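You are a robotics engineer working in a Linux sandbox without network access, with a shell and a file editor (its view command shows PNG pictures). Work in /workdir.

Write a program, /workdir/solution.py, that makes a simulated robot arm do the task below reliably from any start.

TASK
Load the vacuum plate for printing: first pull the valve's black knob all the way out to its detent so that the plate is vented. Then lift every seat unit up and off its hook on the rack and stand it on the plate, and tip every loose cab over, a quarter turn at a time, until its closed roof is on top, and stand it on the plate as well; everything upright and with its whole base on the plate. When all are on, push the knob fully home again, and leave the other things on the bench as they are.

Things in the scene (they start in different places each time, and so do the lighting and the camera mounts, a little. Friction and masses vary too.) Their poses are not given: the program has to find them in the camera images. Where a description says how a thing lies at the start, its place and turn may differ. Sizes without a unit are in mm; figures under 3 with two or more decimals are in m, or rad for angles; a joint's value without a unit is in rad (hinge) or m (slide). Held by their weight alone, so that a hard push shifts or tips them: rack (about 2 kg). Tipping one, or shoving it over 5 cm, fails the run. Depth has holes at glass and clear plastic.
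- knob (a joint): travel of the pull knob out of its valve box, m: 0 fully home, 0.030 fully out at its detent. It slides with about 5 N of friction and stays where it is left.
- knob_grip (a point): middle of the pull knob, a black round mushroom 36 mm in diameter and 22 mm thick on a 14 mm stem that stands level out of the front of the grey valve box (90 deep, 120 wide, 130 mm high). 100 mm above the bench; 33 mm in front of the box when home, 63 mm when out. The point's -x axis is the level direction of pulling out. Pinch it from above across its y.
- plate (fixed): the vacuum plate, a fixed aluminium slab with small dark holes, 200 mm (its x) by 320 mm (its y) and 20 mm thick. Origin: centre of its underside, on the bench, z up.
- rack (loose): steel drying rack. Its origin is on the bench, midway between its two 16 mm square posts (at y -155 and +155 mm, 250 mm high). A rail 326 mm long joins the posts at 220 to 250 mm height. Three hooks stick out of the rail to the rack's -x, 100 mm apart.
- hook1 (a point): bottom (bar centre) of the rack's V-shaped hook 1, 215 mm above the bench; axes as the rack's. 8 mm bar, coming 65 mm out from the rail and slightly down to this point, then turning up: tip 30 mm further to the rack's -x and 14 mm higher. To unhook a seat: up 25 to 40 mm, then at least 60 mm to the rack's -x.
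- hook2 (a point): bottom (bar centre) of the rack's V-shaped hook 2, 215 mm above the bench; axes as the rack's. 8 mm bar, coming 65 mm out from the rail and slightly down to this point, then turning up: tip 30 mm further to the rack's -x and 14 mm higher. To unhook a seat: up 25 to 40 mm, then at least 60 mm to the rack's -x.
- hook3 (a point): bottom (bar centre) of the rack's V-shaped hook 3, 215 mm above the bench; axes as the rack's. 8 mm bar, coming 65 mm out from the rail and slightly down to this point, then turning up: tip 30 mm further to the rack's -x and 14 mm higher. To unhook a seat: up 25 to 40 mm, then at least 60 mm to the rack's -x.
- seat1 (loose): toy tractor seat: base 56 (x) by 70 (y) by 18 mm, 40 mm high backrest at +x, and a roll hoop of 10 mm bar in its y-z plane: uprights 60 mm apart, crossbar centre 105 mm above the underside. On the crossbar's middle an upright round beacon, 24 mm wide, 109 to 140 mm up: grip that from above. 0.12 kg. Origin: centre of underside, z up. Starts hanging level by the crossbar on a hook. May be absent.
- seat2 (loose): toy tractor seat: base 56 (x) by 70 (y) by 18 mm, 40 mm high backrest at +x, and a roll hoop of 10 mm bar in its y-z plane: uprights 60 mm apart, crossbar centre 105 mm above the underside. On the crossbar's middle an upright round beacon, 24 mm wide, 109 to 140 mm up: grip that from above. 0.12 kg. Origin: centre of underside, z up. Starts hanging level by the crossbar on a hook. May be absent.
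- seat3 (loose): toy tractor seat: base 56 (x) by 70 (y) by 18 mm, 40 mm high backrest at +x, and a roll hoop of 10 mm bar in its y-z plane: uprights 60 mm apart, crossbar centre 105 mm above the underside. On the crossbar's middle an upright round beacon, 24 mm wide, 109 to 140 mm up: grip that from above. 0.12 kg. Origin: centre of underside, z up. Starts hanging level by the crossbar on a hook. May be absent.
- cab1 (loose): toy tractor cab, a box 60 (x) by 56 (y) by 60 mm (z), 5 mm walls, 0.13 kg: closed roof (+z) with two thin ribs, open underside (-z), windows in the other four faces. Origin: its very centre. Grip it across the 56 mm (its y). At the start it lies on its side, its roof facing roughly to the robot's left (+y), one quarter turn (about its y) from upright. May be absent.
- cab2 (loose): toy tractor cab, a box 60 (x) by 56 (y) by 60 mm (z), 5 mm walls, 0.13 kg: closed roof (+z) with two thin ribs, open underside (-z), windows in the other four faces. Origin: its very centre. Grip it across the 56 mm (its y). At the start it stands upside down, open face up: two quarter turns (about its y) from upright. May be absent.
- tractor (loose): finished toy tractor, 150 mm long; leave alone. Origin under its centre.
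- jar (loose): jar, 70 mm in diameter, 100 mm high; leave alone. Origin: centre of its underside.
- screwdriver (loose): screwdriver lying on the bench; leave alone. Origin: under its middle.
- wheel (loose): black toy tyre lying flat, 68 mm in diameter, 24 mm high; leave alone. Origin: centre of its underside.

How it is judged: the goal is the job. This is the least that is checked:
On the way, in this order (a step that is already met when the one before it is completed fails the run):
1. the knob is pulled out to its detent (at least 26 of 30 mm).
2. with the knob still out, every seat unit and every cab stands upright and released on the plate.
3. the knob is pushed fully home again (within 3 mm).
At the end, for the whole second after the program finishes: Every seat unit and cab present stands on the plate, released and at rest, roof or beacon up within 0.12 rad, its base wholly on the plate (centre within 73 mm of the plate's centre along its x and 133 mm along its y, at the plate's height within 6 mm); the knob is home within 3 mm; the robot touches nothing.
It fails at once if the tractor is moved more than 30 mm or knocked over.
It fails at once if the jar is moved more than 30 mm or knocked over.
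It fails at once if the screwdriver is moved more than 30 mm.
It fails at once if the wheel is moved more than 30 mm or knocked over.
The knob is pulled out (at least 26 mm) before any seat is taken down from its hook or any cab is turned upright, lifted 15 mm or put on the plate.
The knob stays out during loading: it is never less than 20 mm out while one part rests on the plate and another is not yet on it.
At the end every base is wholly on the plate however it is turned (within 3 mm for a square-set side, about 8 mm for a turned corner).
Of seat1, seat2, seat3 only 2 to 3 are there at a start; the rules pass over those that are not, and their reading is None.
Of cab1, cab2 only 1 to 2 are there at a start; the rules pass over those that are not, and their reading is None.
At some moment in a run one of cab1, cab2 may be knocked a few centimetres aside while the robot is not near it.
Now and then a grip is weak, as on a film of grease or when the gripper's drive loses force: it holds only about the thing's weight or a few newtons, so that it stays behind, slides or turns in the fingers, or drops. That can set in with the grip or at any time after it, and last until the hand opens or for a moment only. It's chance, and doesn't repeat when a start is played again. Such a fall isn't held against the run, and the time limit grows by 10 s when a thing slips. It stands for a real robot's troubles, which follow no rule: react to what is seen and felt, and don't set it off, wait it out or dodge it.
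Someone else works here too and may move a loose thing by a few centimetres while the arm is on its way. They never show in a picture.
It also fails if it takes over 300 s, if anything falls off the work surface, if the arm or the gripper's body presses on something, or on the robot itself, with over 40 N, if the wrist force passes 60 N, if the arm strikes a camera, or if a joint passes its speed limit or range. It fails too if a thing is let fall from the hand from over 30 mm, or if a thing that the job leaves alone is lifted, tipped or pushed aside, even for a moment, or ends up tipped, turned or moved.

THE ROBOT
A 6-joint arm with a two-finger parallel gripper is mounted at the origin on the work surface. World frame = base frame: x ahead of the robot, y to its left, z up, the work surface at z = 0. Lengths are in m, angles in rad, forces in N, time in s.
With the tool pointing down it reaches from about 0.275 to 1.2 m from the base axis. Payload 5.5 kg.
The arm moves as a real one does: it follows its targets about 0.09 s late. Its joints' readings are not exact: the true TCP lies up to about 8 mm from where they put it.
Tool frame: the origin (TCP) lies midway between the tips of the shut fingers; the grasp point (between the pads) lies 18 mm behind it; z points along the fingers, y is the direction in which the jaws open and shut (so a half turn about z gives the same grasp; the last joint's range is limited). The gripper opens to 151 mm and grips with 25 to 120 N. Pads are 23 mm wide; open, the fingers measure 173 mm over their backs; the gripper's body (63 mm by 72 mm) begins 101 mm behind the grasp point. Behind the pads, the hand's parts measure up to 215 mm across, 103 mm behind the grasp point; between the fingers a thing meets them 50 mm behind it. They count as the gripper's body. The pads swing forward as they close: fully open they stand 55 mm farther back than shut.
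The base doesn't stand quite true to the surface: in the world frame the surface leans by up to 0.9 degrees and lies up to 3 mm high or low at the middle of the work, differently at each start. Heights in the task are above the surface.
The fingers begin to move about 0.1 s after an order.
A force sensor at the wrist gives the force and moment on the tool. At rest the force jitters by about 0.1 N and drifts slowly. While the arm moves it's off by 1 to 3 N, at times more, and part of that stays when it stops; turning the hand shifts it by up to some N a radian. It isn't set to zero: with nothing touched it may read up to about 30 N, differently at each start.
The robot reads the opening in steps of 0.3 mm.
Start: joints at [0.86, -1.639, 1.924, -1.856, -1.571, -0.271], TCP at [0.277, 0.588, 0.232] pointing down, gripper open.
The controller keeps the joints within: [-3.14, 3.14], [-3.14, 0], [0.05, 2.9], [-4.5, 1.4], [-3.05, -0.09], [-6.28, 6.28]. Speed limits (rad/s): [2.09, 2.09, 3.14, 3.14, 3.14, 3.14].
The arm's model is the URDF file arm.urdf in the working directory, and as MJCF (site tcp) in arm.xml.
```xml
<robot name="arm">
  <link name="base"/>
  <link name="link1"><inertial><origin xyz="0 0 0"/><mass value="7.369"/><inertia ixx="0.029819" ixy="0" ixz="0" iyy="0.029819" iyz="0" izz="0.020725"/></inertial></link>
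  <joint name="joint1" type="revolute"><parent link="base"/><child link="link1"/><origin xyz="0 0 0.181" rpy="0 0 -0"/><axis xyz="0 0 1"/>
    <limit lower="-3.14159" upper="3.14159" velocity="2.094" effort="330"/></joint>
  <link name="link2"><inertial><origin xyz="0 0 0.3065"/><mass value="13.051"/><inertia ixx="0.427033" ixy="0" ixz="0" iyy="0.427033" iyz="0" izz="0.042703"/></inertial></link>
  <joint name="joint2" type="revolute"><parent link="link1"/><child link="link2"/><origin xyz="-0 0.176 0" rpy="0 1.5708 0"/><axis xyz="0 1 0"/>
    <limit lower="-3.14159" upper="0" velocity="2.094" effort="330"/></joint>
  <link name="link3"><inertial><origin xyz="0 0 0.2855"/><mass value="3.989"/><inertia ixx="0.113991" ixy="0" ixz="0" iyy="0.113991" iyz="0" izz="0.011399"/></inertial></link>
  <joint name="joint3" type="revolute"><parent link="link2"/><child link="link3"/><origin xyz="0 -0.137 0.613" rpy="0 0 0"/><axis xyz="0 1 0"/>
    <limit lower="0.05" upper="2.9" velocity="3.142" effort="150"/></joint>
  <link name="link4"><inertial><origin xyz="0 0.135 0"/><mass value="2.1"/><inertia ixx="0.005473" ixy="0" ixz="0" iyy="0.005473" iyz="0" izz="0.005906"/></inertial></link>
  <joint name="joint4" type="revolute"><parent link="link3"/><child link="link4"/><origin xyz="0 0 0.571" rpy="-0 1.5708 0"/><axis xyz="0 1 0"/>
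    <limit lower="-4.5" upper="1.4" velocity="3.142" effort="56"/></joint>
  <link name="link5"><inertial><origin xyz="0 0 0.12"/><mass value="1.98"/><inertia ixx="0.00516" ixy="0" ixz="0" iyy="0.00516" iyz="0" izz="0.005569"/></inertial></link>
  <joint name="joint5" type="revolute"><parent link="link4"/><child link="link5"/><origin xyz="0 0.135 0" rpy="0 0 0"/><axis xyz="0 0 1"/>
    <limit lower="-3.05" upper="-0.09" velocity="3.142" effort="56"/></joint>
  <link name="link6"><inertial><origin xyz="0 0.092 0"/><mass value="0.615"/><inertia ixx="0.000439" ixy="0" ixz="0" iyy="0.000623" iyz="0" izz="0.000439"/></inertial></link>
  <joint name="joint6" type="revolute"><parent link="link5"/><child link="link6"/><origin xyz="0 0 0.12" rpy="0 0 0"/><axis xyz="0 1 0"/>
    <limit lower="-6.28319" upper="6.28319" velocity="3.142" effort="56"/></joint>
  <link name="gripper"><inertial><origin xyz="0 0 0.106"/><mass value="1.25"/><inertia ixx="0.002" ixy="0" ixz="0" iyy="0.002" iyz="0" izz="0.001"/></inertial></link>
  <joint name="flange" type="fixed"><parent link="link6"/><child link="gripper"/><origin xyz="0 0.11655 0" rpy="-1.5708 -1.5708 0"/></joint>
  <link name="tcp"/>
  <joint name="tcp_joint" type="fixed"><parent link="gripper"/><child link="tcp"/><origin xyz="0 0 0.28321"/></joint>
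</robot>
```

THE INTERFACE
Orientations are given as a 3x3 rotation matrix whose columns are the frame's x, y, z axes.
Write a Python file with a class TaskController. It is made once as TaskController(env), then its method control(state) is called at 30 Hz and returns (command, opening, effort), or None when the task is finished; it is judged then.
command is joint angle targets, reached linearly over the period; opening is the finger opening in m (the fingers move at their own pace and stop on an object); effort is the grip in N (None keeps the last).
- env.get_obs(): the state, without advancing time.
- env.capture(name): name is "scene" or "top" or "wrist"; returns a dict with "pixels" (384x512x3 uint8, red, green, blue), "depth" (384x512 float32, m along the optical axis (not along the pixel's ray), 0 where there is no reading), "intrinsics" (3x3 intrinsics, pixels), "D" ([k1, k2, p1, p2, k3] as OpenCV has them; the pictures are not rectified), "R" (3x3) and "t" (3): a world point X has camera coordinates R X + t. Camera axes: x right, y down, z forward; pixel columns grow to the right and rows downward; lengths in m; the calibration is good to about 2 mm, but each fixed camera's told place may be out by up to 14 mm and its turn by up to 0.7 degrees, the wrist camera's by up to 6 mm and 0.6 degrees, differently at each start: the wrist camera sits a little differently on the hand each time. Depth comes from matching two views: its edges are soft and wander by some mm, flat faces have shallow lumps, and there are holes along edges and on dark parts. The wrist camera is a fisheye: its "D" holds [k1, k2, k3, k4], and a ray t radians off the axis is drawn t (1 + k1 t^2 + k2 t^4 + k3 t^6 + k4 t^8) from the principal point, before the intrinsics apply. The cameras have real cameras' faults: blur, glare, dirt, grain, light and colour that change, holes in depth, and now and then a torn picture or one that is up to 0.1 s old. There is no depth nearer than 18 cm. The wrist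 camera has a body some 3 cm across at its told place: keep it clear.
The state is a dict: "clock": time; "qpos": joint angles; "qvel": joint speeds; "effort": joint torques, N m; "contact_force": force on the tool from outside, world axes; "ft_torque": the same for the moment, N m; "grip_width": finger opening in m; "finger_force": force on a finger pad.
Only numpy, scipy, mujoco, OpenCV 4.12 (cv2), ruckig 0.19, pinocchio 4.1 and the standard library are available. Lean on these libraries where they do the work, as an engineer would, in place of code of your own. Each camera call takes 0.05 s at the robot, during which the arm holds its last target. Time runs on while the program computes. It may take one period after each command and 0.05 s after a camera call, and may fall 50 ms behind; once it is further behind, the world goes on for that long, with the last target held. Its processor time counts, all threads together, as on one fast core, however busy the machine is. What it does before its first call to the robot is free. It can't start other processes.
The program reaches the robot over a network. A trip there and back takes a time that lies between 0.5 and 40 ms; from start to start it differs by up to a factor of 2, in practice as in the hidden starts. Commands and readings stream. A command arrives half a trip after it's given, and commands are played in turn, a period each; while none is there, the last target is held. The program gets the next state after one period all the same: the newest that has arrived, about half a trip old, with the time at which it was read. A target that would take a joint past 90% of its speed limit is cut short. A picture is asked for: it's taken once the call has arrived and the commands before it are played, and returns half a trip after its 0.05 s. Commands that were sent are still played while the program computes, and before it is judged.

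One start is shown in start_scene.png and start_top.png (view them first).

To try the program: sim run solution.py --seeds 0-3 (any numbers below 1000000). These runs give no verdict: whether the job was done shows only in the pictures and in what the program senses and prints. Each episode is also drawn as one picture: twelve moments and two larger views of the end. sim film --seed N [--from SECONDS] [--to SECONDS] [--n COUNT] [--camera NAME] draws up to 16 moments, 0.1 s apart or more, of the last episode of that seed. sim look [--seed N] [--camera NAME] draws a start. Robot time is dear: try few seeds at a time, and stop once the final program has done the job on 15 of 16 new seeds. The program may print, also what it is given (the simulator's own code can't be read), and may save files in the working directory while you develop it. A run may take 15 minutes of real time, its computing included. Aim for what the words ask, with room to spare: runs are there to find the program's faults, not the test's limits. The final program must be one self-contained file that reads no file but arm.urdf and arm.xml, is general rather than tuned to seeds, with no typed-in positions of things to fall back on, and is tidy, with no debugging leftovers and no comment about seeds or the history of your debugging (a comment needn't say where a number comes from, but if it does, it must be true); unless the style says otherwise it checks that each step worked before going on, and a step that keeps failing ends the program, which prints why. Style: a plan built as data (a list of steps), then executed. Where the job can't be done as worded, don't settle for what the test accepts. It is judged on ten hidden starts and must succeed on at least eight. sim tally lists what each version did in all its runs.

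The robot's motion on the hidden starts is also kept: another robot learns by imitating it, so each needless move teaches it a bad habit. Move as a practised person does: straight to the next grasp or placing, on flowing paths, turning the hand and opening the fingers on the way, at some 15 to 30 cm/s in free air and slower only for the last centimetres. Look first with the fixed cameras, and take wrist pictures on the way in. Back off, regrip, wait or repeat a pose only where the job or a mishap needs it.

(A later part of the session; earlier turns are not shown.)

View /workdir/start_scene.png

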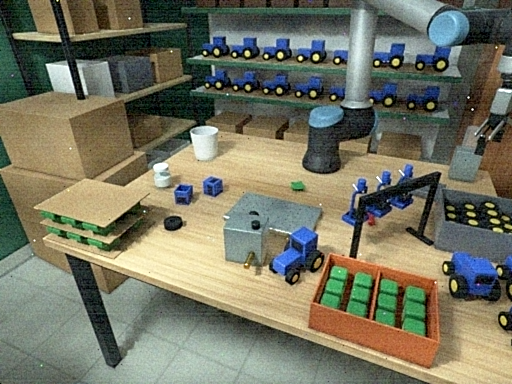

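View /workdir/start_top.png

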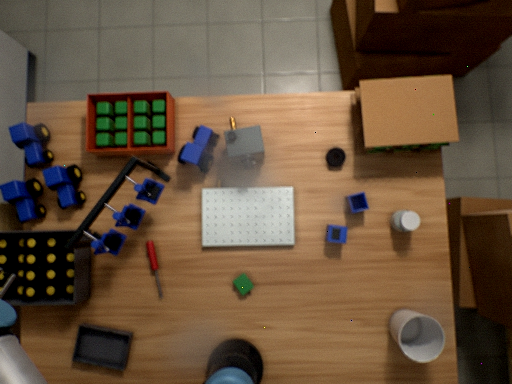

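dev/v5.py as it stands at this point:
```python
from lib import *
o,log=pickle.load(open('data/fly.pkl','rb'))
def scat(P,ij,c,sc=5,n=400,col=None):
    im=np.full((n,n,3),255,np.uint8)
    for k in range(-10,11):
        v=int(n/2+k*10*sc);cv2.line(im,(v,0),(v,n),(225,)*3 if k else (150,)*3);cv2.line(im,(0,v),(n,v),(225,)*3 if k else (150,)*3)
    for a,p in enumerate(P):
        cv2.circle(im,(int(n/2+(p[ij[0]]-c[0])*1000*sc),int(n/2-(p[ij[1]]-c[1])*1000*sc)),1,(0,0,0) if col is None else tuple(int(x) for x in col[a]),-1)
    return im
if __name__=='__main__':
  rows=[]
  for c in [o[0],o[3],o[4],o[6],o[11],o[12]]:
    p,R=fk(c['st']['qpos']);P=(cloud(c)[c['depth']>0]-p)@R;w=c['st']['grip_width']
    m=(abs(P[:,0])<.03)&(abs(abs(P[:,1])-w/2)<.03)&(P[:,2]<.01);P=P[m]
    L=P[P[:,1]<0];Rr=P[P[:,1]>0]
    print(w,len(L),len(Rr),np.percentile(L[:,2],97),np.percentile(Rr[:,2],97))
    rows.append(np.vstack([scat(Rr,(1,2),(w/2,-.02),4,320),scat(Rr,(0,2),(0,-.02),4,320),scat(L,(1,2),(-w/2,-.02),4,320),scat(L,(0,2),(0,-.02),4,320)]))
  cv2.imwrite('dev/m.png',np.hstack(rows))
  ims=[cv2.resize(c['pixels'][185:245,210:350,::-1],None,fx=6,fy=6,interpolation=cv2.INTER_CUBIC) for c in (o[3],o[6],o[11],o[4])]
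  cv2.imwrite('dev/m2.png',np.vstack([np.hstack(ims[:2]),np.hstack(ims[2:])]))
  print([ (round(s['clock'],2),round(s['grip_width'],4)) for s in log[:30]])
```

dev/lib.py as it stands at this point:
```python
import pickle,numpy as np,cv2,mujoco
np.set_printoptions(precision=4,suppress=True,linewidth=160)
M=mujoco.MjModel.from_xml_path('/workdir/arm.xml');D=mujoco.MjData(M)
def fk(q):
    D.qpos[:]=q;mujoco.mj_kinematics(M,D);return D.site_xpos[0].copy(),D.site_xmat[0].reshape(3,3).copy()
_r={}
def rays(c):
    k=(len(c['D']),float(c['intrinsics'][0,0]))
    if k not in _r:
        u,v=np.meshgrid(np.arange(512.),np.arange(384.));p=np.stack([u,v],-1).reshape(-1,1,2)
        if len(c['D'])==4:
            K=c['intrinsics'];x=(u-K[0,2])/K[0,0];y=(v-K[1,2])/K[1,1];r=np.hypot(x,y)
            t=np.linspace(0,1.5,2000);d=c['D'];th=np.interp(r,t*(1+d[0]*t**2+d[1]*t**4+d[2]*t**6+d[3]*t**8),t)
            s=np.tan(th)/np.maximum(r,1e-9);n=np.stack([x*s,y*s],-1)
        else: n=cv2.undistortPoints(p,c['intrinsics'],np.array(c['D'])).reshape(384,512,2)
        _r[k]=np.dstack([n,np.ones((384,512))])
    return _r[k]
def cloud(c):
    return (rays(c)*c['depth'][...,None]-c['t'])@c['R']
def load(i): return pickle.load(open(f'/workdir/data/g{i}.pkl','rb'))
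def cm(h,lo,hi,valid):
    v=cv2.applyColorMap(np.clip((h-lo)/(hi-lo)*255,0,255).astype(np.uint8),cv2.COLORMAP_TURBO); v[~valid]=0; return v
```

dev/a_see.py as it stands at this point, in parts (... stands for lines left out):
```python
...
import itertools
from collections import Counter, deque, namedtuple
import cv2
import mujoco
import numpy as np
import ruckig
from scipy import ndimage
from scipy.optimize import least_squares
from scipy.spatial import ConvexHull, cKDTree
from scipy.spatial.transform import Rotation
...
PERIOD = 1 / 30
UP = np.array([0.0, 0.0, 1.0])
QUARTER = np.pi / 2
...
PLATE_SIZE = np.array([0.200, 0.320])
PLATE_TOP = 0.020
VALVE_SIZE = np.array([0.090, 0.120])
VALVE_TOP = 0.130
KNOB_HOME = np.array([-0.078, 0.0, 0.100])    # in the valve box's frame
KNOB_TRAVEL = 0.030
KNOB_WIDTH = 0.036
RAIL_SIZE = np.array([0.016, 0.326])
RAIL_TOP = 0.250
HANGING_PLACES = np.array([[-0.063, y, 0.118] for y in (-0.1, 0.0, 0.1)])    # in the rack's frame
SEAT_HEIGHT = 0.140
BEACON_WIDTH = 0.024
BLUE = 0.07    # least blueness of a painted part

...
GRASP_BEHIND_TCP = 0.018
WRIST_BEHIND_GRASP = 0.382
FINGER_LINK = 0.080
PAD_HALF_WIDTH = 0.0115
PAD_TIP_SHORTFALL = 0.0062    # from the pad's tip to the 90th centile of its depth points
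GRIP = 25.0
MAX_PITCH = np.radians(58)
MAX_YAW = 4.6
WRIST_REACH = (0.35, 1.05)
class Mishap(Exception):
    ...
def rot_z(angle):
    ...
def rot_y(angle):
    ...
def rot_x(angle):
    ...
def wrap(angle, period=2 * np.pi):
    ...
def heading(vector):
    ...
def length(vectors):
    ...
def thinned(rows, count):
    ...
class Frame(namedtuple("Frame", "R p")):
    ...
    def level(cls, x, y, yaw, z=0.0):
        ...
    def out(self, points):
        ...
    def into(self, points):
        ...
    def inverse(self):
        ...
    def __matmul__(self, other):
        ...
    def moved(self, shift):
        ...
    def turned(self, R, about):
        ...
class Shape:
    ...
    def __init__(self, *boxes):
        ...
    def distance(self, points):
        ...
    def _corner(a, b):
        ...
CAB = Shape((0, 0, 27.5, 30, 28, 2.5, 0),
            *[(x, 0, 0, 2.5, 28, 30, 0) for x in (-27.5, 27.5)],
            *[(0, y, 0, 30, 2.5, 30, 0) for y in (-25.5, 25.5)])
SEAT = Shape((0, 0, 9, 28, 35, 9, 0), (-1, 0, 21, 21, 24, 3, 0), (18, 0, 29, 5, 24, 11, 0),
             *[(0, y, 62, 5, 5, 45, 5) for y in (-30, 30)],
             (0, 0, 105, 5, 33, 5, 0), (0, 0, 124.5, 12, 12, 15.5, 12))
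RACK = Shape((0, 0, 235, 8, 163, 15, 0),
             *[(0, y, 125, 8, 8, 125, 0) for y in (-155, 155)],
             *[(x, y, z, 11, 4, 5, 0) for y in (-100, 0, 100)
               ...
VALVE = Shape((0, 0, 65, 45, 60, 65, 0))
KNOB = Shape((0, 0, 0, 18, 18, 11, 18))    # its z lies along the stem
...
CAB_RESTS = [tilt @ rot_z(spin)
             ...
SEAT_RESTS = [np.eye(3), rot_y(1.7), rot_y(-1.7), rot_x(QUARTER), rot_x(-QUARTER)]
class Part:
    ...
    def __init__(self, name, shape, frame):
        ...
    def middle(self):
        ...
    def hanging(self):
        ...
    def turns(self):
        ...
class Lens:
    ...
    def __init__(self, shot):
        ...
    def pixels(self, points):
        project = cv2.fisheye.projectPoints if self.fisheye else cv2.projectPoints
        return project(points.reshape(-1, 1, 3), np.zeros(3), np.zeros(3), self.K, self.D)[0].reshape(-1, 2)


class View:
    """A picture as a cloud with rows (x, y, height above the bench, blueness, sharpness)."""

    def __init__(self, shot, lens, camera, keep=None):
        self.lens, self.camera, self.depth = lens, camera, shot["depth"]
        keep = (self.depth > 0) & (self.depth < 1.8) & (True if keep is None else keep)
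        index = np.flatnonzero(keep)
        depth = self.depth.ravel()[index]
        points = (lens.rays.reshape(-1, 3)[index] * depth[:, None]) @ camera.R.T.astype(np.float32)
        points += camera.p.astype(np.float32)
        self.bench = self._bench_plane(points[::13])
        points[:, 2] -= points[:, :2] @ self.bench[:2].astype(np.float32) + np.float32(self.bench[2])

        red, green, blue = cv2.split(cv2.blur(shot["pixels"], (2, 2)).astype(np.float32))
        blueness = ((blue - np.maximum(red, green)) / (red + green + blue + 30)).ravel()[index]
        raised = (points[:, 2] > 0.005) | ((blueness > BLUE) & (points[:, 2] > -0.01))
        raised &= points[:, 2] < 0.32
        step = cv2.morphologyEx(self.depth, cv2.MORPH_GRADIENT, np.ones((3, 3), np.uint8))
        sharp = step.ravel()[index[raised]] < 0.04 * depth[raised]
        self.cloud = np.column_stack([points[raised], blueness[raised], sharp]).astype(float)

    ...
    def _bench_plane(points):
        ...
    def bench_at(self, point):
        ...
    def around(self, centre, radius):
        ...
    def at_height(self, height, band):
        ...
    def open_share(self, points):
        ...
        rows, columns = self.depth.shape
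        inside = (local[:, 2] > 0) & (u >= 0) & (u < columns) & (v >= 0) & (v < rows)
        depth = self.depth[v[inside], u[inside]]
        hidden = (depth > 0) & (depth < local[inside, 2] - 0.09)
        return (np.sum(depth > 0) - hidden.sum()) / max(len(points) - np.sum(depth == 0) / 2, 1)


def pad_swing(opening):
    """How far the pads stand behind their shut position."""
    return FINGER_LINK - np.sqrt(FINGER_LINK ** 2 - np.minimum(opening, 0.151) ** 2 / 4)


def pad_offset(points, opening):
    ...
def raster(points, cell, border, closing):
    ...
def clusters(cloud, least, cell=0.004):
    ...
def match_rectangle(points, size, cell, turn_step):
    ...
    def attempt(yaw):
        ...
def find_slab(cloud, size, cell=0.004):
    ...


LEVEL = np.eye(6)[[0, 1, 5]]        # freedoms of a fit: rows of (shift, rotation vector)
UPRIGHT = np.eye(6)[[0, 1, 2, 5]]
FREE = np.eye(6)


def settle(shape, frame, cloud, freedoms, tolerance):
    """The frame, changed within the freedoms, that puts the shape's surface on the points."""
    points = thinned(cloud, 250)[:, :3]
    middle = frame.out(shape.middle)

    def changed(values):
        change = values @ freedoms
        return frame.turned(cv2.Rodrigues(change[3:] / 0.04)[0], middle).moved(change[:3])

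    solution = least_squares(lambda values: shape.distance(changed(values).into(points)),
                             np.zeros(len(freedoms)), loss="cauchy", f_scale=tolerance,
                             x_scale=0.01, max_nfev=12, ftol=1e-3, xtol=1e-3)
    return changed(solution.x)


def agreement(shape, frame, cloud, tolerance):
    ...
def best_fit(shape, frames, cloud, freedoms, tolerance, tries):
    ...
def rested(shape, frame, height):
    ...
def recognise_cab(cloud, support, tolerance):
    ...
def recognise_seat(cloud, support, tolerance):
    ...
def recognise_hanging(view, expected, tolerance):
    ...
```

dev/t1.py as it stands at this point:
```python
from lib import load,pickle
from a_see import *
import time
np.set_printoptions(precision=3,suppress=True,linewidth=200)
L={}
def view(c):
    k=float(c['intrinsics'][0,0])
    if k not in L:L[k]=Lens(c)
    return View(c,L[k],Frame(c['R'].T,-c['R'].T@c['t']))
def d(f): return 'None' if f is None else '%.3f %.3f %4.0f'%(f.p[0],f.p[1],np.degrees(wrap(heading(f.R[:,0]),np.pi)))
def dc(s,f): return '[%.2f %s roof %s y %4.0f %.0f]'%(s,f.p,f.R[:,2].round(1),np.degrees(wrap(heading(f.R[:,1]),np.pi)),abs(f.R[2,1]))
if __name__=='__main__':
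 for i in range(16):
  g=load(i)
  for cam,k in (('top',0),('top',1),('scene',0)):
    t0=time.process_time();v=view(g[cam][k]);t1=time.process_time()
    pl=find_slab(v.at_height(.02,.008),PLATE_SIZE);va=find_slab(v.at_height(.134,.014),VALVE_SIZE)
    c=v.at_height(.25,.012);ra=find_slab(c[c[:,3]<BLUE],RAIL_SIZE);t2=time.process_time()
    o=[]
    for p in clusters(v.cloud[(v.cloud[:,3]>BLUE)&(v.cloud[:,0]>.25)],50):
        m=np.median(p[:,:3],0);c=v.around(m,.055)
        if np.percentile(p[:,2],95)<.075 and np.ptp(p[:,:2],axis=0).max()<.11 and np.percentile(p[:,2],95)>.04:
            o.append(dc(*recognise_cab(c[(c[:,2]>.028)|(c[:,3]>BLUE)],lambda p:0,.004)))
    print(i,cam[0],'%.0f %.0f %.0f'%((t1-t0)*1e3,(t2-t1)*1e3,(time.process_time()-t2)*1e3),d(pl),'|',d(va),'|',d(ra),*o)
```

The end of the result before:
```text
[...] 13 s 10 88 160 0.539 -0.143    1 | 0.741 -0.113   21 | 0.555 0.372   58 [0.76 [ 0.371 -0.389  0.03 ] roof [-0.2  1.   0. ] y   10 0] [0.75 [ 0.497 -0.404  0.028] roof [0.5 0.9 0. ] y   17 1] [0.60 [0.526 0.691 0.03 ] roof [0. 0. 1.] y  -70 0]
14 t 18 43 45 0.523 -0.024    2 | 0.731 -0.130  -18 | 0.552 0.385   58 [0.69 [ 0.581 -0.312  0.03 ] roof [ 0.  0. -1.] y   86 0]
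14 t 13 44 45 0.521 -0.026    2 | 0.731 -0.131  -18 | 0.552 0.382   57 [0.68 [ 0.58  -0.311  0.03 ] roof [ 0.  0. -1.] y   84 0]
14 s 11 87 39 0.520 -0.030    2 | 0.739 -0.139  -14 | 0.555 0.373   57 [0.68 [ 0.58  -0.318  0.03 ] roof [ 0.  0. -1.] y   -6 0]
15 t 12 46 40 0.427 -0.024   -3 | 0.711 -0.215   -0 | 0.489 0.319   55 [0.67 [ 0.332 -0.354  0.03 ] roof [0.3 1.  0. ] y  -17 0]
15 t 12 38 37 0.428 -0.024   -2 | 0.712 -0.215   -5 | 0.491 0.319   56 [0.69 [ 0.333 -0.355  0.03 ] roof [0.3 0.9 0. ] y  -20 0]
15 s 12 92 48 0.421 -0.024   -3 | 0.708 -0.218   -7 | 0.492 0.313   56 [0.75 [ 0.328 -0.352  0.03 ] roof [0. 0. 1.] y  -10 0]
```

```bash
cd /workdir; cat > dev/t2.py <<'E'
from t1 import *
from v5 import scat
o,log=pickle.load(open('data/fly.pkl','rb'))
ims=[]
def col(c): 
    return cv2.applyColorMap(np.clip(c[:,3]/np.percentile(c[:,3],90)*200+30,0,255).astype(np.uint8)[:,None],cv2.COLORMAP_TURBO)[:,0]
for i,c0 in((7,(.463,-.31)),(9,(.465,-.305)),(5,(.465,-.30)),(4,(.63,-.3))):
    v=view(o[i]);c=v.around(np.array(c0),.055);s,f=recognise_cab(c,lambda p:0,.002);print(dc(s,f))
    l=f.into(c[:,:3]);m=abs(l[:,0])>.027;m2=abs(l[:,1])>.0255
    ims.append(np.vstack([scat(l[m],(1,2),(0,0),5,360,col(c)[m]),scat(l[m2],(0,2),(0,0),5,360,col(c)[m2])]))
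im2=[]
for i,c0 in((0,(.42,-.41)),(4,(.527,-.363)),(7,(.467,-.307)),(11,(.48,-.234))):
    v=view(load(i)['top'][0]);c=v.around(np.array(c0),.055);c=c[c[:,2]>.02]
    im2.append(cv2.erode(scat(c,(0,1),c0,4,360,col(c)),np.ones((3,3))));print(np.percentile(c[:,3],[10,30,50,70,90]))
im3=[]
for i,c0 in((1,(.578,.373)),(4,(.59,.3)),(7,(.58,.35)),(6,(.51,.4))):
    v=view(load(i)['top'][0]);c=v.around(np.array(c0),.2);c=c[c[:,2]>.2]
    im3.append(scat(c,(0,1),c0,1,360,cv2.applyColorMap(np.clip((c[:,2]-.2)/.07*255,0,255).astype(np.uint8)[:,None],cv2.COLORMAP_TURBO)[:,0]))
cv2.imwrite('dev/m.png',np.vstack([np.hstack(ims),np.hstack(im2),np.hstack(im3)]))
E
python3 dev/t2.py
```

View /workdir/dev/m.png

```text
[0.57 [ 0.464 -0.313  0.03 ] roof [-0.7  0.7  0. ] y   42 0]
[0.82 [ 0.466 -0.304  0.03 ] roof [-0.7  0.7  0. ] y   42 0]
[0.75 [ 0.445 -0.305  0.03 ] roof [-0.6  0.8  0. ] y   40 0]
[0.67 [ 0.628 -0.297  0.028] roof [ 0.8 -0.6  0. ] y  -85 1]
[-0.007  0.149  0.255  0.308  0.33 ]
[-0.037  0.127  0.214  0.259  0.273]
[-0.083  0.156  0.284  0.352  0.373]
[-0.011  0.193  0.281  0.324  0.347]
```

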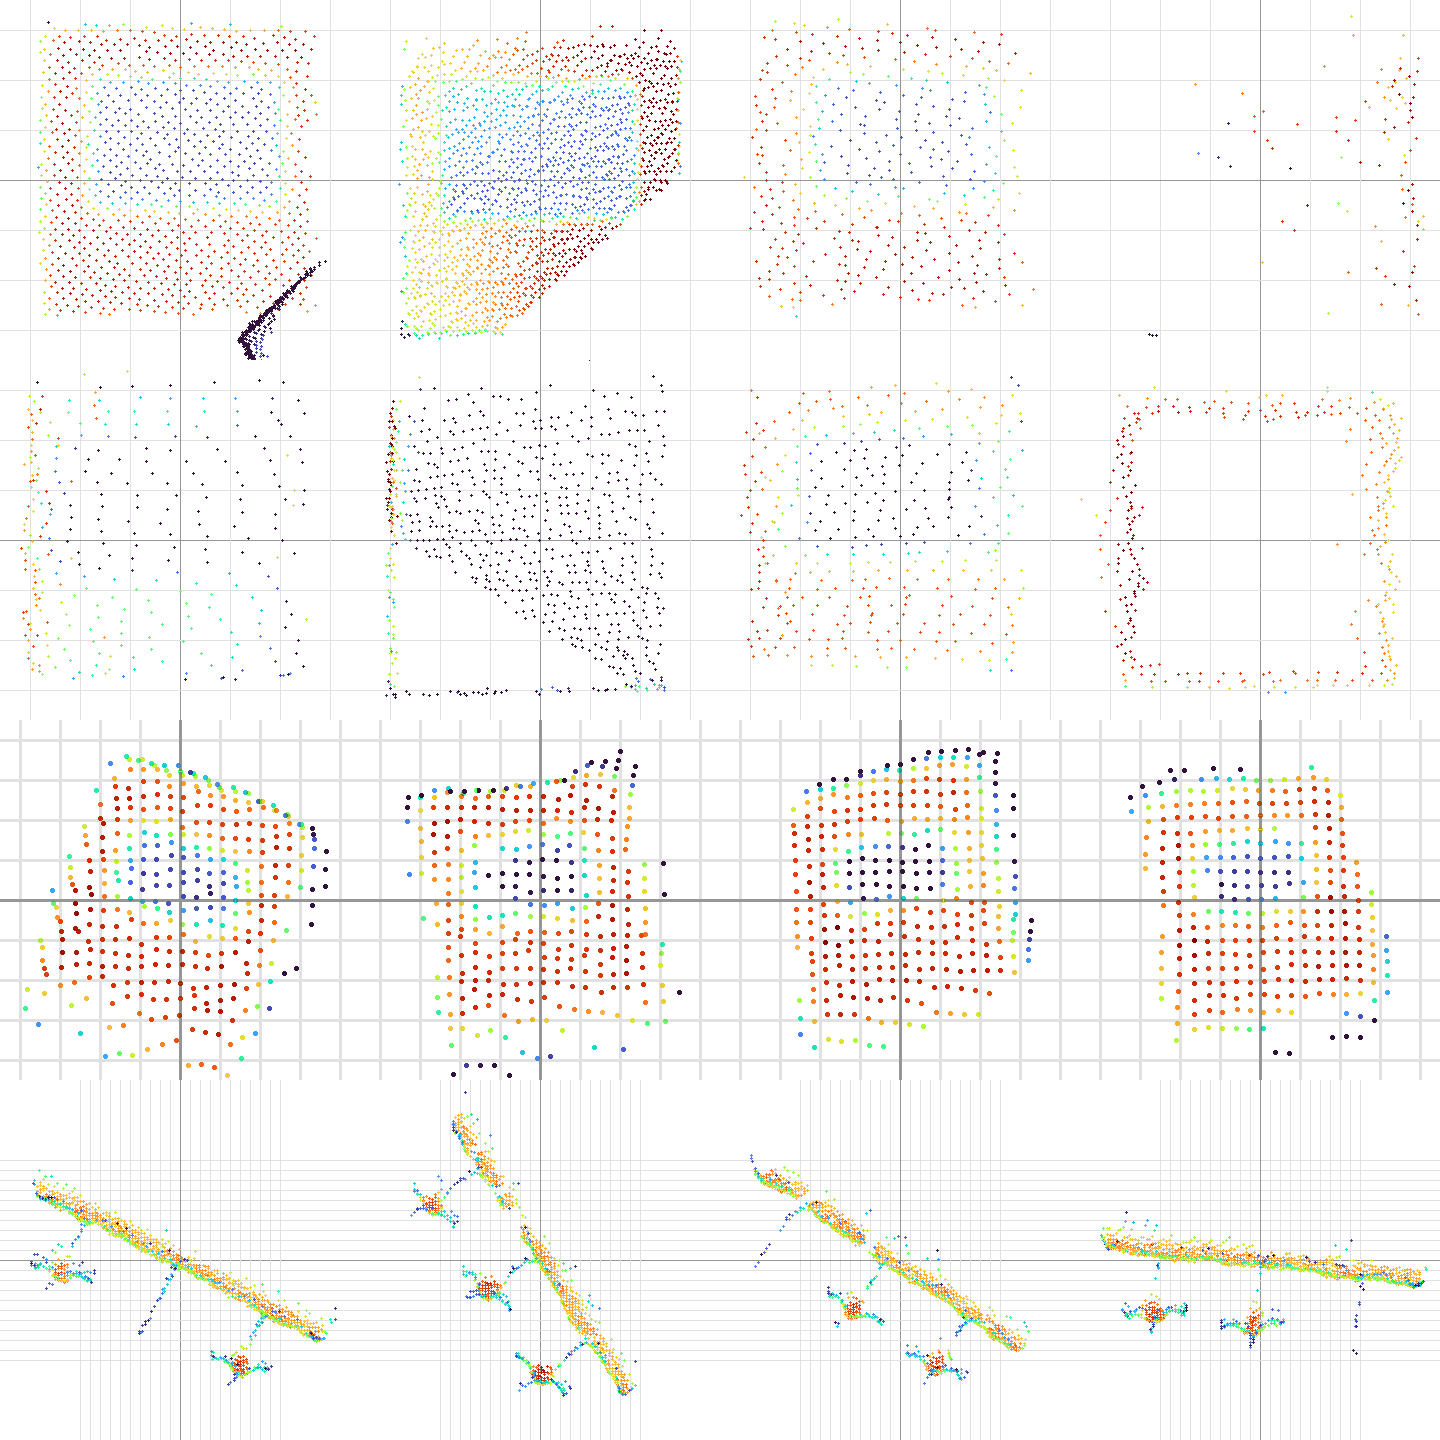

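```bash
cd /workdir; python3 - <<'E'
s=open('dev/a_see.py').read()
i=s.index('def settle(')
s=s[:i]+'''def settle(view, cloud, shape, frame, freedoms):
    """The frame, changed within the freedoms, that puts the shape's surface on the points."""
    points = thinned(cloud, 300)[:, :3]
    middle = frame.out(shape.middle)

    def changed(values):
        change = values @ freedoms
        return frame.turned(cv2.Rodrigues(change[3:] / 0.04)[0], middle).moved(change[:3])

    solution = least_squares(lambda values: shape.distance(changed(values).into(points)),
                             np.zeros(len(freedoms)), loss="cauchy", f_scale=view.noise,
                             x_scale=0.01, max_nfev=12, ftol=1e-3, xtol=1e-3)
    return changed(solution.x)


def window_error(view, local, blueness, frame):
    """How badly a cab's dark windows match the picture, on the faces that are seen head on."""
    beyond = np.abs(local) - [0.030, 0.028, 0.030]
    face = beyond.argmax(axis=1)
    sight = frame.into(view.camera.p)
    facing = np.take_along_axis(np.sign(local) * sight / length(sight), face[:, None], 1)[:, 0]
    beyond.sort(axis=1)
    seen = (facing > 0.5) & (beyond[:, 2] > -0.006) & (beyond[:, 1] < -0.003)
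    if seen.sum() < 15:
        return 0.0
    across = np.where(face == 0, np.abs(local[:, 1]), np.abs(local[:, 0]) - 0.002)
    within = np.minimum(0.0195 - across, 0.0135 - np.abs(local[:, 2] - 0.0065))
    expected = 1 - (face < 2) * np.clip(0.5 + within / (3 * view.noise), 0, 1)
    observed = np.clip(blueness / max(np.percentile(blueness[seen], 85), BLUE), 0, 1)
    return np.mean((observed - expected)[seen] ** 2)


def agreement(view, cloud, shape, frame, slack=None):
    """How well the shape at this frame accounts for the points, 0 to 1."""
    local = frame.into(cloud[:, :3])
    match = np.mean(1 / (1 + (shape.distance(local) / (slack or view.noise)) ** 2))
    return match * (1 - window_error(view, local, cloud[:, 3], frame)) if shape is CAB else match


def best_fit(view, cloud, shape, frames, freedoms, tries=1):
    """Settle the likeliest of the frames; return the best as (agreement, frame)."""
    rough = thinned(cloud, 250)
    frames = sorted(frames, key=lambda frame: -agreement(view, rough, shape, frame, 0.007))
    settled = [settle(view, cloud, shape, frame, freedoms) for frame in frames[:tries]]
    return max(((agreement(view, cloud, shape, frame), frame) for frame in settled),
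               key=lambda fit: fit[0])


def rested(shape, frame, height):
    """The frame moved up or down so that the shape's lowest point is at this height."""
    return frame.moved(UP * (height - frame.out(shape.outline)[:, 2].min()))


def recognise_cab(view, cloud, support):
    """(agreement, frame) of a cab resting anyhow; `support` gives the height under a place."""
    _, square = match_rectangle(cloud, np.array([0.058, 0.058]), 0.003, 0.05)
    frames = [rested(CAB, Frame(square.R @ rest, square.p), support(square.p)) for rest in CAB_RESTS]
    score, frame = best_fit(view, cloud, CAB, frames, LEVEL, 3)
    if score < 0.5:
        leaning = [rested(CAB, frame.turned(turn(angle), frame.p), 0.0)
                   for frame in frames for turn in (rot_x, rot_y) for angle in (-0.3, 0.3)]
        other = best_fit(view, cloud, CAB, leaning, FREE, 3)
        if other[0] > score + 0.15:
            return other
    return score, frame


def recognise_seat(view, cloud, support):
    """(agreement, frame) of a seat that stands or lies somewhere."""
    centre = np.append(np.percentile(cloud[:, :2], [2, 98], axis=0).mean(axis=0), 0)
    frames = []
    for rest in SEAT_RESTS[:1] if np.percentile(cloud[:, 2], 97) > 0.11 else SEAT_RESTS[1:]:
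        for yaw in np.arange(0, 2 * np.pi, np.pi / 10):
            R = rot_z(yaw) @ rest
            corners = SEAT.outline @ R.T
            frame = Frame(R, centre - (corners.min(axis=0) + corners.max(axis=0)) / 2)
            frames.append(rested(SEAT, frame, support(centre)))
    return best_fit(view, cloud, SEAT, frames, FREE, 3)


def find_beacons(cloud):
    """The tops of the beacons of hanging seats."""
    high = (cloud[:, 2] > RAIL_TOP + 0.006) | ((cloud[:, 2] > RAIL_TOP - 0.008) & (cloud[:, 3] > BLUE))
    patches = clusters(cloud[high & (cloud[:, 2] < RAIL_TOP + 0.03)], 15)
    return [np.median(patch[:, :3], axis=0) for patch in patches
            if 0.012 < np.ptp(patch[:, :2], axis=0).max() < 0.045]


def recognise_hanging(view, beacon, yaw):
    """(agreement, frame) of the seat that hangs under this beacon, at about this yaw."""
    cloud = view.around(beacon, 0.046)
    frames = [Frame.level(*beacon[:2], yaw + turn, beacon[2] - SEAT_HEIGHT)
              for turn in np.arange(-0.6, 0.61, 0.15)]
    return best_fit(view, cloud[cloud[:, 2] > 0.11], SEAT, frames, UPRIGHT)


def find_rack(view):
    """The rack's frame from its rail, with its -x towards the seats, or None."""
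    high = view.at_height(RAIL_TOP - 0.002, 0.01)
    rail = max(clusters(high[high[:, 3] < BLUE], 100, cell=0.012), key=len, default=None)
    if rail is None:
        return None
    on_line = rail
    for _ in range(2):
        dx, dy, x, y = cv2.fitLine(on_line[:, :2], cv2.DIST_L1, 0, 0.001, 0.001).ravel()
        frame = Frame.level(x, y, heading([dy, -dx]))
        local = frame.into(high[:, :3])
        on_line = high[(np.abs(local[:, 0]) < 0.015) & (np.abs(local[:, 1]) < RAIL_LENGTH)]
    ends = np.percentile(frame.into(on_line[:, :3])[:, 1], [0.5, 99.5])
    if abs(np.ptp(ends) - RAIL_LENGTH) > 0.02:
        return None
    frame = frame.moved(frame.R[:, 1] * ends.mean())
    beside = frame.into(view.at_height(0.19, 0.045)[:, :3])
    beside = beside[(np.abs(beside[:, 1]) < 0.13) & (np.abs(np.abs(beside[:, 0]) - 0.065) < 0.03)]
    if len(beside) < 30:
        return None
    return frame if np.median(beside[:, 0]) < 0 else frame.turned(rot_z(np.pi), frame.p)
'''
s=s.replace("RAIL_SIZE = np.array([0.016, 0.326])","RAIL_LENGTH = 0.326")
s=s.replace("""self.lens, self.camera, self.depth = lens, camera, shot["depth"]
""","""self.lens, self.camera, self.depth = lens, camera, shot["depth"]
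        self.noise = 0.002 if lens.fisheye else 0.0035
""")
open('dev/a_see.py','w').write(s)
t=open('dev/t1.py').read()
t=t[:t.index("if __name__")]+'''
if __name__=='__main__':
 for i in range(16):
  g=load(i)
  for cam,k in (('top',0),('top',1),('top',2),('scene',0),('scene',1)):
    v=view(g[cam][k]);ra=find_rack(v);o=[]
    if ra is not None and cam=='top':
        o.append([tuple((ra.into(b)*1000).round().astype(int).tolist()) for b in find_beacons(v.around(ra.p,.2))])
    for p in clusters(v.cloud[(v.cloud[:,3]>BLUE)&(v.cloud[:,0]>.25)&(v.cloud[:,1]<0)],50):
        m=np.median(p[:,:3],0);c=v.around(m,.055)
        if np.percentile(p[:,2],95)<.075 and np.ptp(p[:,:2],axis=0).max()<.11 and np.percentile(p[:,2],95)>.04:
            c=c[(c[:,2]>.028)|(c[:,3]>BLUE)];s,f=recognise_cab(v,c,lambda p:0)
            o.append('[%.2f %s y%4.0f %.0f]'%(s,'UP  ' if f.R[2,2]>.9 else 'down' if f.R[2,2]<-.9 else '%4.0f'%np.degrees(heading(f.R[:,2])),np.degrees(wrap(heading(f.R[:,1]),np.pi)),abs(f.R[2,1])))
    print(i,cam[0],d(ra),*o)
'''
open('dev/t1.py','w').write(t)
E
OMP_NUM_THREADS=1 python3 dev/t1.py
```

```text
0 t 0.581 0.346   60 [(-63, -1, 256), (-64, -101, 257)] [0.68   66 y -24 0] [0.65 -138 y -30 0]
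0 t 0.581 0.346   60 [(-64, -2, 256), (-64, -102, 255)] [0.74   69 y -21 0] [0.67 UP   y  52 0]
0 t 0.582 0.345   61 [(-63, -1, 256), (-67, -100, 256)] [0.74   69 y -21 0] [0.65 UP   y -14 0]
0 s None [0.78   76 y  31 1] [0.63 UP   y -15 0]
0 s None [0.75   70 y -20 0] [0.65 UP   y -18 0]
1 t 0.577 0.370   63 [(-64, 99, 254), (-65, -102, 255)] [0.72  128 y  38 0] [0.73 down y  50 0]
1 t 0.577 0.370   63 [(-65, 99, 254), (-5, 10, 247), (-66, -102, 256)] [0.71  130 y  40 0] [0.73 down y  49 0]
1 t 0.576 0.371   63 [(-65, 97, 253), (-65, -103, 253)] [0.70  129 y  39 0] [0.70 down y  48 0]
1 s None [0.68 UP   y -49 0] [0.70 down y  50 0]
1 s None [0.68 UP   y -52 0] [0.70 down y -44 0]
2 t 0.567 0.339   58 [(-63, 98, 258), (-64, -3, 255)] [0.72   77 y -13 0] [0.69 down y  14 0]
2 t 0.569 0.339   58 [(-63, 98, 258), (-67, 1, 258)] [0.72   78 y -12 0] [0.69 down y  14 0]
2 t 0.567 0.340   58 [(-65, 98, 258), (-66, -2, 258)] [0.73   77 y -13 0] [0.68 down y  13 0]
2 s None [0.77   77 y -13 0] [0.70 down y -81 0]
2 s None [0.77   80 y -10 0] [0.69 down y  18 0]
3 t 0.438 0.395   78 [(-65, 98, 258), (-67, -102, 256)] [0.71 down y -60 0] [0.68  107 y  17 0]
3 t 0.435 0.395   78 [(-65, 96, 260), (-64, -102, 256)] [0.68 down y  32 0] [0.69  107 y  17 0]
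3 t 0.437 0.395   77 [(-65, 97, 258), (-65, -100, 255)] [0.67 down y  26 0] [0.65  112 y  22 0]
3 s None [0.57  -66 y  69 1] [0.74 UP   y -80 0]
3 s None [0.58  -56 y  79 1] [0.74 down y  36 0] [0.72 UP   y  20 0]
4 t 0.590 0.304   32 [(-66, 99, 254), (-62, -2, 258), (-63, -102, 257)] [0.68   99 y   9 0]
4 t 0.589 0.305   32 [(-66, 97, 254), (-62, -3, 257), (-62, -102, 257)] [0.67  100 y  10 0]
4 t 0.590 0.304   33 [(-64, 99, 255), (-63, -3, 258), (-62, -102, 255)] [0.72   97 y   7 0]
4 s None [0.49 UP   y  11 0]
4 s None [0.63 UP   y  15 0]
5 t 0.566 0.344   62 [(-64, -2, 256), (-64, -101, 257)] [0.75  129 y  39 0] [0.73 down y  28 0] [0.62 UP   y  17 0]
5 t 0.564 0.345   63 [(-64, -5, 257), (-65, -102, 258)] [0.72  129 y  39 0] [0.75 down y  30 0] [0.72 UP   y -88 0]
5 t 0.568 0.343   62 [(-63, 0, 257), (-66, -98, 256), (-3, -130, 250)] [0.69  124 y  34 0] [0.76 down y  31 0] [0.76 UP   y  14 0]
5 s None [0.69 UP   y -46 0] [0.69 down y -62 0]
5 s None [0.71 UP   y -57 0] [0.67 down y  29 0] [0.72 down y  34 0] [0.65 UP   y -61 0]
6 t 0.513 0.397   84 [(-67, 101, 257), (-66, 2, 255)] [0.74 down y  47 0]
6 t 0.514 0.397   84 [(-63, 103, 256), (-64, 3, 254)] [0.67 down y  51 0]
6 t 0.513 0.398   84 [(-65, 102, 257), (-66, 2, 256)] [0.69 down y  42 0]
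6 s None [0.73 down y  51 0]
6 s None [0.68 down y  44 0]
7 t 0.569 0.350   56 [(-63, 1, 256), (-64, -98, 256)] [0.65  105 y  15 0]
7 t 0.566 0.352   55 [(-63, -3, 256), (-2, -51, 249), (-63, -104, 255)] [0.62  106 y  16 0]
7 t 0.568 0.352   55 [(-63, -1, 255), (-1, 18, 252), (-64, -103, 256)] [0.72  100 y  10 0]
7 s None [0.71 UP   y  14 0]
7 s None [0.69 UP   y  11 0]
8 t 0.450 0.318   53 [(-62, 96, 257), (-65, -3, 259), (-64, -100, 257)] [0.73 down y -57 0]
8 t 0.450 0.320   53 [(-63, 95, 257), (-66, -3, 258), (-65, -102, 257)] [0.74 down y -60 0]
8 t 0.451 0.319   53 [(-63, 95, 259), (-66, -2, 258), (-65, -101, 258)] [0.75 down y -57 0] [0.68 UP   y  50 0]
8 s None [0.63  -67 y  68 1]
8 s None [0.52  -36 y -81 1]
9 t 0.567 0.364   53 [(-61, 2, 254), (-66, -101, 256)] [0.73 down y  -1 0]
9 t 0.566 0.366   53 [(-63, -1, 257), (-65, -103, 254)] [0.75 down y  -2 0]
9 t 0.566 0.365   52 [(-62, -1, 256), (-65, -103, 257)] [0.75 down y  -2 0]
9 s None [0.65 down y  -4 0]
9 s None [0.69 down y   1 0]
10 t 0.456 0.245   54 [(-63, 94, 256), (-66, -4, 258), (-64, -102, 255)] [0.76 down y -13 0] [0.65 UP   y -31 0]
10 t 0.456 0.245   54 [(-63, 96, 258), (-66, -3, 257), (-65, -99, 257)] [0.78 down y -12 0] [0.64 UP   y  -4 0]
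10 t 0.457 0.244   54 [(-64, 99, 256), (-66, -3, 259), (-65, -102, 256)] [0.74 down y -12 0] [0.65 UP   y -37 0]
10 s None [0.65 down y -14 0] [0.55  -24 y  67 0]
10 s None [0.70 down y -13 0] [0.59  -19 y  71 0]
11 t None [0.72 down y  22 0] [0.72   98 y   8 0]
11 t 0.481 0.287   78 [(-65, 96, 253), (-65, -5, 257), (-3, -20, 247), (-62, -102, 256)] [0.72 down y  26 0] [0.71  103 y  13 0]
11 t 0.481 0.288   78 [(-66, 95, 257), (-67, -5, 258), (-3, -95, 248), (-65, -103, 256)] [0.69 down y -61 0] [0.69   96 y   6 0]
11 s None [0.70 down y -69 0] [0.65 UP   y  21 0]
11 s None [0.67 down y  26 0] [0.61 UP   y  15 0]
12 t 0.497 0.316   83 [(-65, 99, 256), (-64, -3, 258), (-64, -101, 257)] [0.75  135 y  45 0] [0.72 down y -80 0]
12 t 0.497 0.315   84 [(-66, 97, 257), (-62, 0, 256), (-64, -101, 257)] [0.73  134 y  44 0] [0.70 down y -81 0]
12 t 0.497 0.315   84 [(-65, 98, 256), (-64, -2, 258), (-65, -100, 258)] [0.74  132 y  42 0] [0.77 down y -84 0] [0.67 UP   y  15 0]
12 s None [0.67 UP   y -47 0] [0.63 UP   y  52 0]
12 s None [0.68 UP   y -44 0] [0.41 UP   y  49 0]
13 t 0.574 0.375   58 [(-64, 98, 256), (-66, -4, 260), (-5, -19, 246)] [0.72  104 y  14 0] [0.75 down y  54 0] [0.63 UP   y  20 0]
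13 t 0.576 0.375   58 [(-67, 98, 257), (-7, 68, 246), (-66, -1, 257), (-7, -39, 247)] [0.71  104 y  14 0] [0.73 down y  57 0] [0.64 -146 y -41 0]
13 t 0.574 0.375   58 [(-65, 97, 257), (-64, -2, 257)] [0.75  106 y  16 0] [0.73 down y  58 0] [0.59 UP   y -84 0]
13 s None [0.72   12 y -78 0] [0.70   62 y  17 1] [0.58 UP   y  65 0]
13 s None [0.73   13 y -77 0] [0.71   61 y  16 1] [0.58 UP   y  71 0]
14 t 0.551 0.381   57 [(-63, -5, 257), (-61, -102, 257)] [0.72 down y  85 0]
14 t 0.552 0.380   57 [(-2, 81, 251), (-65, -2, 256), (-65, -102, 259)] [0.70 down y  86 0]
14 t 0.555 0.379   58 [(-62, 0, 256), (-64, -99, 257)] [0.67 down y  85 0]
14 s None [0.68 down y  78 0]
14 s None [0.66 down y -89 0]
15 t 0.489 0.317   56 [(-63, 98, 257), (-64, -6, 255), (-65, -103, 256)] [0.68   73 y -17 0] [0.67 UP   y  48 0]
15 t 0.490 0.316   56 [(-64, 99, 255), (-66, -6, 257), (-67, -102, 257)] [0.71   70 y -20 0]
15 t None [0.67   75 y -15 0] [0.64 UP   y  29 0]
15 s None [0.74   77 y  32 1] [0.67 UP   y  56 0]
15 s None [0.74   76 y  31 1] [0.64 UP   y  58 0]
```

```bash
cd /workdir; python3 - <<'E'
s=open('dev/a_see.py').read()
s=s.replace('''    def __init__(self, shot, lens, camera, keep=None):''','''    def __init__(self, shot, lens, camera):''')
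s=s.replace('''        keep = (self.depth > 0) & (self.depth < 1.8) & (True if keep is None else keep)
        index = np.flatnonzero(keep)
''','''        index = np.flatnonzero((self.depth > 0) & (self.depth < 1.8))
''')
s=s.replace('''def pad_swing(opening):''','''def merged(shots):
    """Several pictures from one fixed camera as one, with fewer holes and less grain."""
    depths = np.sort([shot["depth"] for shot in shots], axis=0)
    middle = len(shots) - 1 - np.count_nonzero(depths, axis=0) // 2
    depth = np.take_along_axis(depths, np.maximum(middle, 0)[None], axis=0)[0]
    pixels = np.mean([shot["pixels"] for shot in shots], axis=0).astype(np.uint8)
    return dict(shots[0], depth=depth, pixels=pixels)


def pad_swing(opening):''')
open('dev/a_see.py','w').write(s)
E
cat > dev/b_act.py <<'E'


# ---------------------------------------------------------------- the hand among the things

def hand_frame(pose):
    """The tool's axes at the grasp point."""
    return Frame(rot_z(pose[3]) @ rot_y(pose[4]) * [1, -1, -1], pose[:3])


def hand_spheres(opening):
    """The hand as rows (x, y, z, radius) about the grasp point."""
    y, z = opening / 2, -pad_swing(opening)
    rows = [(0, 0, -0.135 - 0.045 * k, 0.046) for k in range(4)]
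    rows += [(0.05, -0.011, -0.21, 0.03), (0.0915, -0.022, -0.205, 0.028)]
    rows += [(0, 0, -0.32, 0.06), (0, 0, -WRIST_BEHIND_GRASP, 0.1)]
    for side, x in itertools.product((-1, 1), (-1, 1)):
        rows += [(x * 0.006, side * (y + 0.0055), z + k, 0.0065) for k in (0.012, 0.0, -0.012)]
        rows += [(x * 0.006, side * (y + 0.012), z - 0.028, 0.009)]
        knuckle, root = np.array([y + 0.022, z - 0.052]), np.array([0.022, -0.13])
        rows += [(x * 0.009, side * across, back, 0.013) for across, back in np.linspace(knuckle, root, 5)]
    return np.array(rows)


def set_at(poses, points):
    """Points given about the grasp point, carried to each of the hand poses."""
    poses = np.atleast_2d(poses)
    angles = np.column_stack([poses[:, 3], poses[:, 4], np.full(len(poses), np.pi)])
    return points @ Rotation.from_euler("ZYX", angles).as_matrix().transpose(0, 2, 1) + poses[:, None, :3]


def shifted(pose, shift):
    return pose + np.append(shift, [0, 0])


def nearest_yaw(yaw, present):
    yaw = present + wrap(yaw - present)
    return yaw - np.sign(yaw) * 2 * np.pi if abs(yaw) > MAX_YAW else yaw


class Scene:
    """What is on the bench, as far as it has been seen."""

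    def __init__(self, view):
        self.plate = find_slab(view.at_height(PLATE_TOP, 0.008), PLATE_SIZE)
        self.valve = find_valve(view)
        self.rack = find_rack(view)
        for name in ("plate", "valve", "rack"):
            if getattr(self, name) is None:
                raise Mishap(f"the {name} is not to be seen")
        self.knob_travel = 0.0
        self.parts = self._find_cabs(view) + self._find_seats(view)
        self.rack_points = thinned(RACK.skin, 2500)
        self.clutter = cKDTree(self._clutter(view))
        self.strangers = np.empty((0, 3))

    def _find_cabs(self, view):
        blue = view.cloud[(view.cloud[:, 3] > BLUE) & (view.cloud[:, 0] > 0.2)]
        tall = blue[blue[:, 2] > 0.08]
        cabs = []
        for patch in clusters(blue[blue[:, 2] < 0.08], 80):
            centre = np.percentile(patch[:, :3], [2, 98], axis=0).mean(axis=0)
            apart = np.sum(length(tall[:, :2] - centre[:2]) < 0.08) < 10
            if apart and np.ptp(patch[:, :2], axis=0).max() < 0.11 and np.percentile(patch[:, 2], 95) > 0.045:
                score, frame = recognise_cab(view, self.raised(view.around(centre, 0.052)), self.support)
                if score > 0.5:
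                    cabs.append(Part(f"cab {len(cabs) + 1}", CAB, frame))
        if not cabs:
            raise Mishap("no cab is to be seen")
        return cabs

    def _find_seats(self, view):
        seats = []
        for place in self.rack.out(HANGING_PLACES):
            heights = view.around(place, 0.04)[:, 2]
            if np.sum(np.abs(heights - place[2] - 0.025) < 0.02) > 50:
                _, frame = recognise_hanging(view, place + UP * SEAT_HEIGHT, heading(self.rack.R[:, 0]))
                seats.append(Part(f"seat {len(seats) + 1}", SEAT, Frame(frame.R, place)))
        return seats

    def _clutter(self, view):
        """Points on all that is neither a part nor the rack, with walls down to the bench."""
        cloud = view.cloud[(view.cloud[:, 4] > 0) & (view.cloud[:, 2] > 0.009) & (view.cloud[:, 2] < 0.2)]
        points = cloud[(length(cloud[:, :2]) < 1.1) & (cloud[:, 0] > 0), :3]
        points = points[~self.near_known(points, None, 0.02)]
        cell = 0.008
        _, origin, cells = raster(points, cell, 2 * cell, 1)
        top, count = np.zeros(cells.max(axis=0) + 3), np.zeros(cells.max(axis=0) + 3)
        np.maximum.at(top, tuple(cells.T), points[:, 2])
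        np.add.at(count, tuple(cells.T), 1)
        top[ndimage.uniform_filter(count, 3) < 0.8] = 0
        foot = ndimage.minimum_filter(top, 3)
        layers = []
        for drop in np.arange(0, 0.2, 0.012):
            wall = (top > 0) & (top - drop >= foot)
            layers.append(np.column_stack([origin + cell * np.argwhere(wall), top[wall] - drop]))
        return np.vstack(layers)

    @property
    def knob(self):
        return self.valve.out(KNOB_HOME - [self.knob_travel, 0, 0])

    def plate_margin(self, points):
        """How far inside the plate's edge the points are."""
        return (PLATE_SIZE / 2 - np.abs(self.plate.into(points)[..., :2])).min(axis=-1)

    def support(self, points):
        return np.where(self.plate_margin(points) > 0, PLATE_TOP, 0.0)

    def loaded(self, part):
        """Whether the part stands upright with its whole base on the plate."""
        points = part.frame.out(part.shape.outline)
        return (not part.lost and part.frame.R[2, 2] > np.cos(0.15)
                and abs(points[:, 2].min() - PLATE_TOP) < 0.008 and self.plate_margin(points).min() > 0.002)

    def raised(self, cloud):
        """The points that belong to neither the bench nor the plate."""
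        floor = np.where(self.plate_margin(cloud[:, :3]) > -0.008, PLATE_TOP, 0.0)
        return cloud[(cloud[:, 2] > floor + 0.007) | (cloud[:, 3] > 2 * BLUE)]

    def near_known(self, points, but, reach):
        """Which points lie on the rack or on a part other than `but`."""
        near = np.zeros(len(points), bool)
        known = [(part.shape, part.frame) for part in self.parts if part is not but and not part.lost]
        for shape, frame in known + [(RACK, self.rack)]:
            local = frame.into(points)
            close = np.all((local > shape.skin.min(axis=0) - reach) & (local < shape.skin.max(axis=0) + reach), axis=1)
            near[close] |= shape.distance(local[close]) < reach
        return near

    def unexplained(self, cloud, but):
        """The points that nothing known accounts for, leaving the part `but` aside."""
        cloud = self.raised(cloud)
        cloud = cloud[~self.near_known(cloud[:, :3], but, 0.009)]
        return cloud[np.isinf(self.clutter.query(cloud[:, :3], distance_upper_bound=0.009)[0])]

    def locate(self, view, part, radius, trust=0.0):
        """The frame of a part that rests within the radius of where it was, or None.

        Its former way of resting is kept unless another fits better by more than `trust`.
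        """
        cloud = view.around(part.middle, radius)
        cloud = self.unexplained(thinned(cloud[cloud[:, 2] < 0.175], 4000), part)
        patches = [patch for patch in clusters(cloud, 60, cell=0.005) if np.mean(patch[:, 3] > BLUE) > 0.15]
        patches.sort(key=lambda patch: (0.05 + length(patch[:, :2].mean(axis=0) - part.middle[:2])) / len(patch))
        recognise = recognise_cab if part.shape is CAB else recognise_seat
        for patch in patches[:2]:
            score, frame = recognise(view, patch, self.support)
            if trust:
                shift = (frame.out(part.shape.middle) - part.middle) * [1, 1, 0]
                starts = [part.frame.turned(rot_z(turn), part.middle).moved(k * shift)
                          for turn in (0, -0.5, 0.5) for k in (0, 1)]
                kept = best_fit(view, patch, part.shape, starts, LEVEL)
                if kept[0] > score - trust:
                    score, frame = kept
            if score > 0.42:
                return frame
        return None

    def locate_hanging(self, view, part):
        """The frame of a seat on its hook, or None; the rack is followed if it has been moved."""
        rail = self.rack.R[:, 0]
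        beacons = find_beacons(view.around(part.frame.p, 0.09))
        for beacon in sorted(beacons, key=lambda top: length(top[:2] - part.frame.p[:2]))[:2]:
            score, frame = recognise_hanging(view, beacon, heading(rail))
            if score < 0.45 or length(frame.p[:2] - part.frame.p[:2]) > 0.07:
                continue
            cloud = view.around(frame.p, 0.25)
            cloud = cloud[(cloud[:, 2] > 0.2) & (cloud[:, 2] < 0.26) & (cloud[:, 4] > 0)]
            rack = self.rack.moved((frame.p - part.frame.p) * [1, 1, 0])
            cloud = cloud[np.abs(rack.into(cloud[:, :3])[:, 0]) < 0.035]
            if len(cloud) > 100:
                rack = settle(view, cloud, RACK, rack, LEVEL)
            for seat in self.parts:
                if seat.hanging:
                    seat.frame = rack @ self.rack.inverse() @ seat.frame
            self.rack = rack
            return frame
        return None

    def note_strangers(self, view, centre):
        """Keep as obstacles what this view shows to have come near since the survey."""
        cloud = view.around(centre, 0.22)
        cloud = self.unexplained(thinned(cloud[(cloud[:, 4] > 0) & (cloud[:, 2] > 0.015)], 2500), None)
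        self.strangers = np.vstack([np.empty((0, 3))] + [patch[:, :3] for patch in clusters(cloud, 60)])

    def surroundings(self, but=None):
        """A function that gives the clearance of spheres at each of some hand poses."""
        points = [self.rack.out(self.rack_points), self.strangers, KNOB.skin @ rot_y(QUARTER).T @ self.valve.R.T + self.knob]
        points += [part.frame.out(part.shape.skin[::2]) for part in self.parts if part is not but and not part.lost]
        trees = [self.clutter, cKDTree(np.vstack(points), balanced_tree=False)]

        def clearance(poses, spheres, floor=True):
            centres = set_at(poses, spheres[:, :3])
            gaps = [tree.query(centres, distance_upper_bound=0.14)[0] for tree in trees]
            outside = np.maximum(-self.plate_margin(centres), 0)
            ground = np.minimum(centres[..., 2], np.hypot(outside, np.maximum(centres[..., 2] - PLATE_TOP, 0)))
            gap = np.min(gaps + [ground + (0 if floor else 0.01)], axis=0) - spheres[:, 3]
            wrist = length(set_at(poses, np.array([[0, 0, -WRIST_BEHIND_GRASP]]))[:, 0, :2])
            return np.minimum(gap.min(axis=1), np.minimum(wrist - WRIST_REACH[0], WRIST_REACH[1] - wrist))

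        return clearance


def find_valve(view):
    """The valve box's frame, with its -x out along the knob, or None."""
    top = view.at_height(VALVE_TOP + 0.004, 0.013)
    frame = find_slab(top[(top[:, 3] < BLUE) & (top[:, 0] > 0.2)], VALVE_SIZE)
    if frame is None:
        return None
    local = frame.into(view.around(frame.p, 0.12)[:, :3])
    sides = [np.sum(np.all(np.abs(local - KNOB_HOME * [side, 1, 1] - [side * 0.008, 0, 0.008])
                           < [0.02, 0.02, 0.016], axis=1)) for side in (1, -1)]
    forward = sides[0] > sides[1] if abs(sides[0] - sides[1]) > 20 else frame.R[:, 0] @ frame.p > 0
    return frame if forward else frame.turned(rot_z(np.pi), frame.p)


def find_knob(view, valve):
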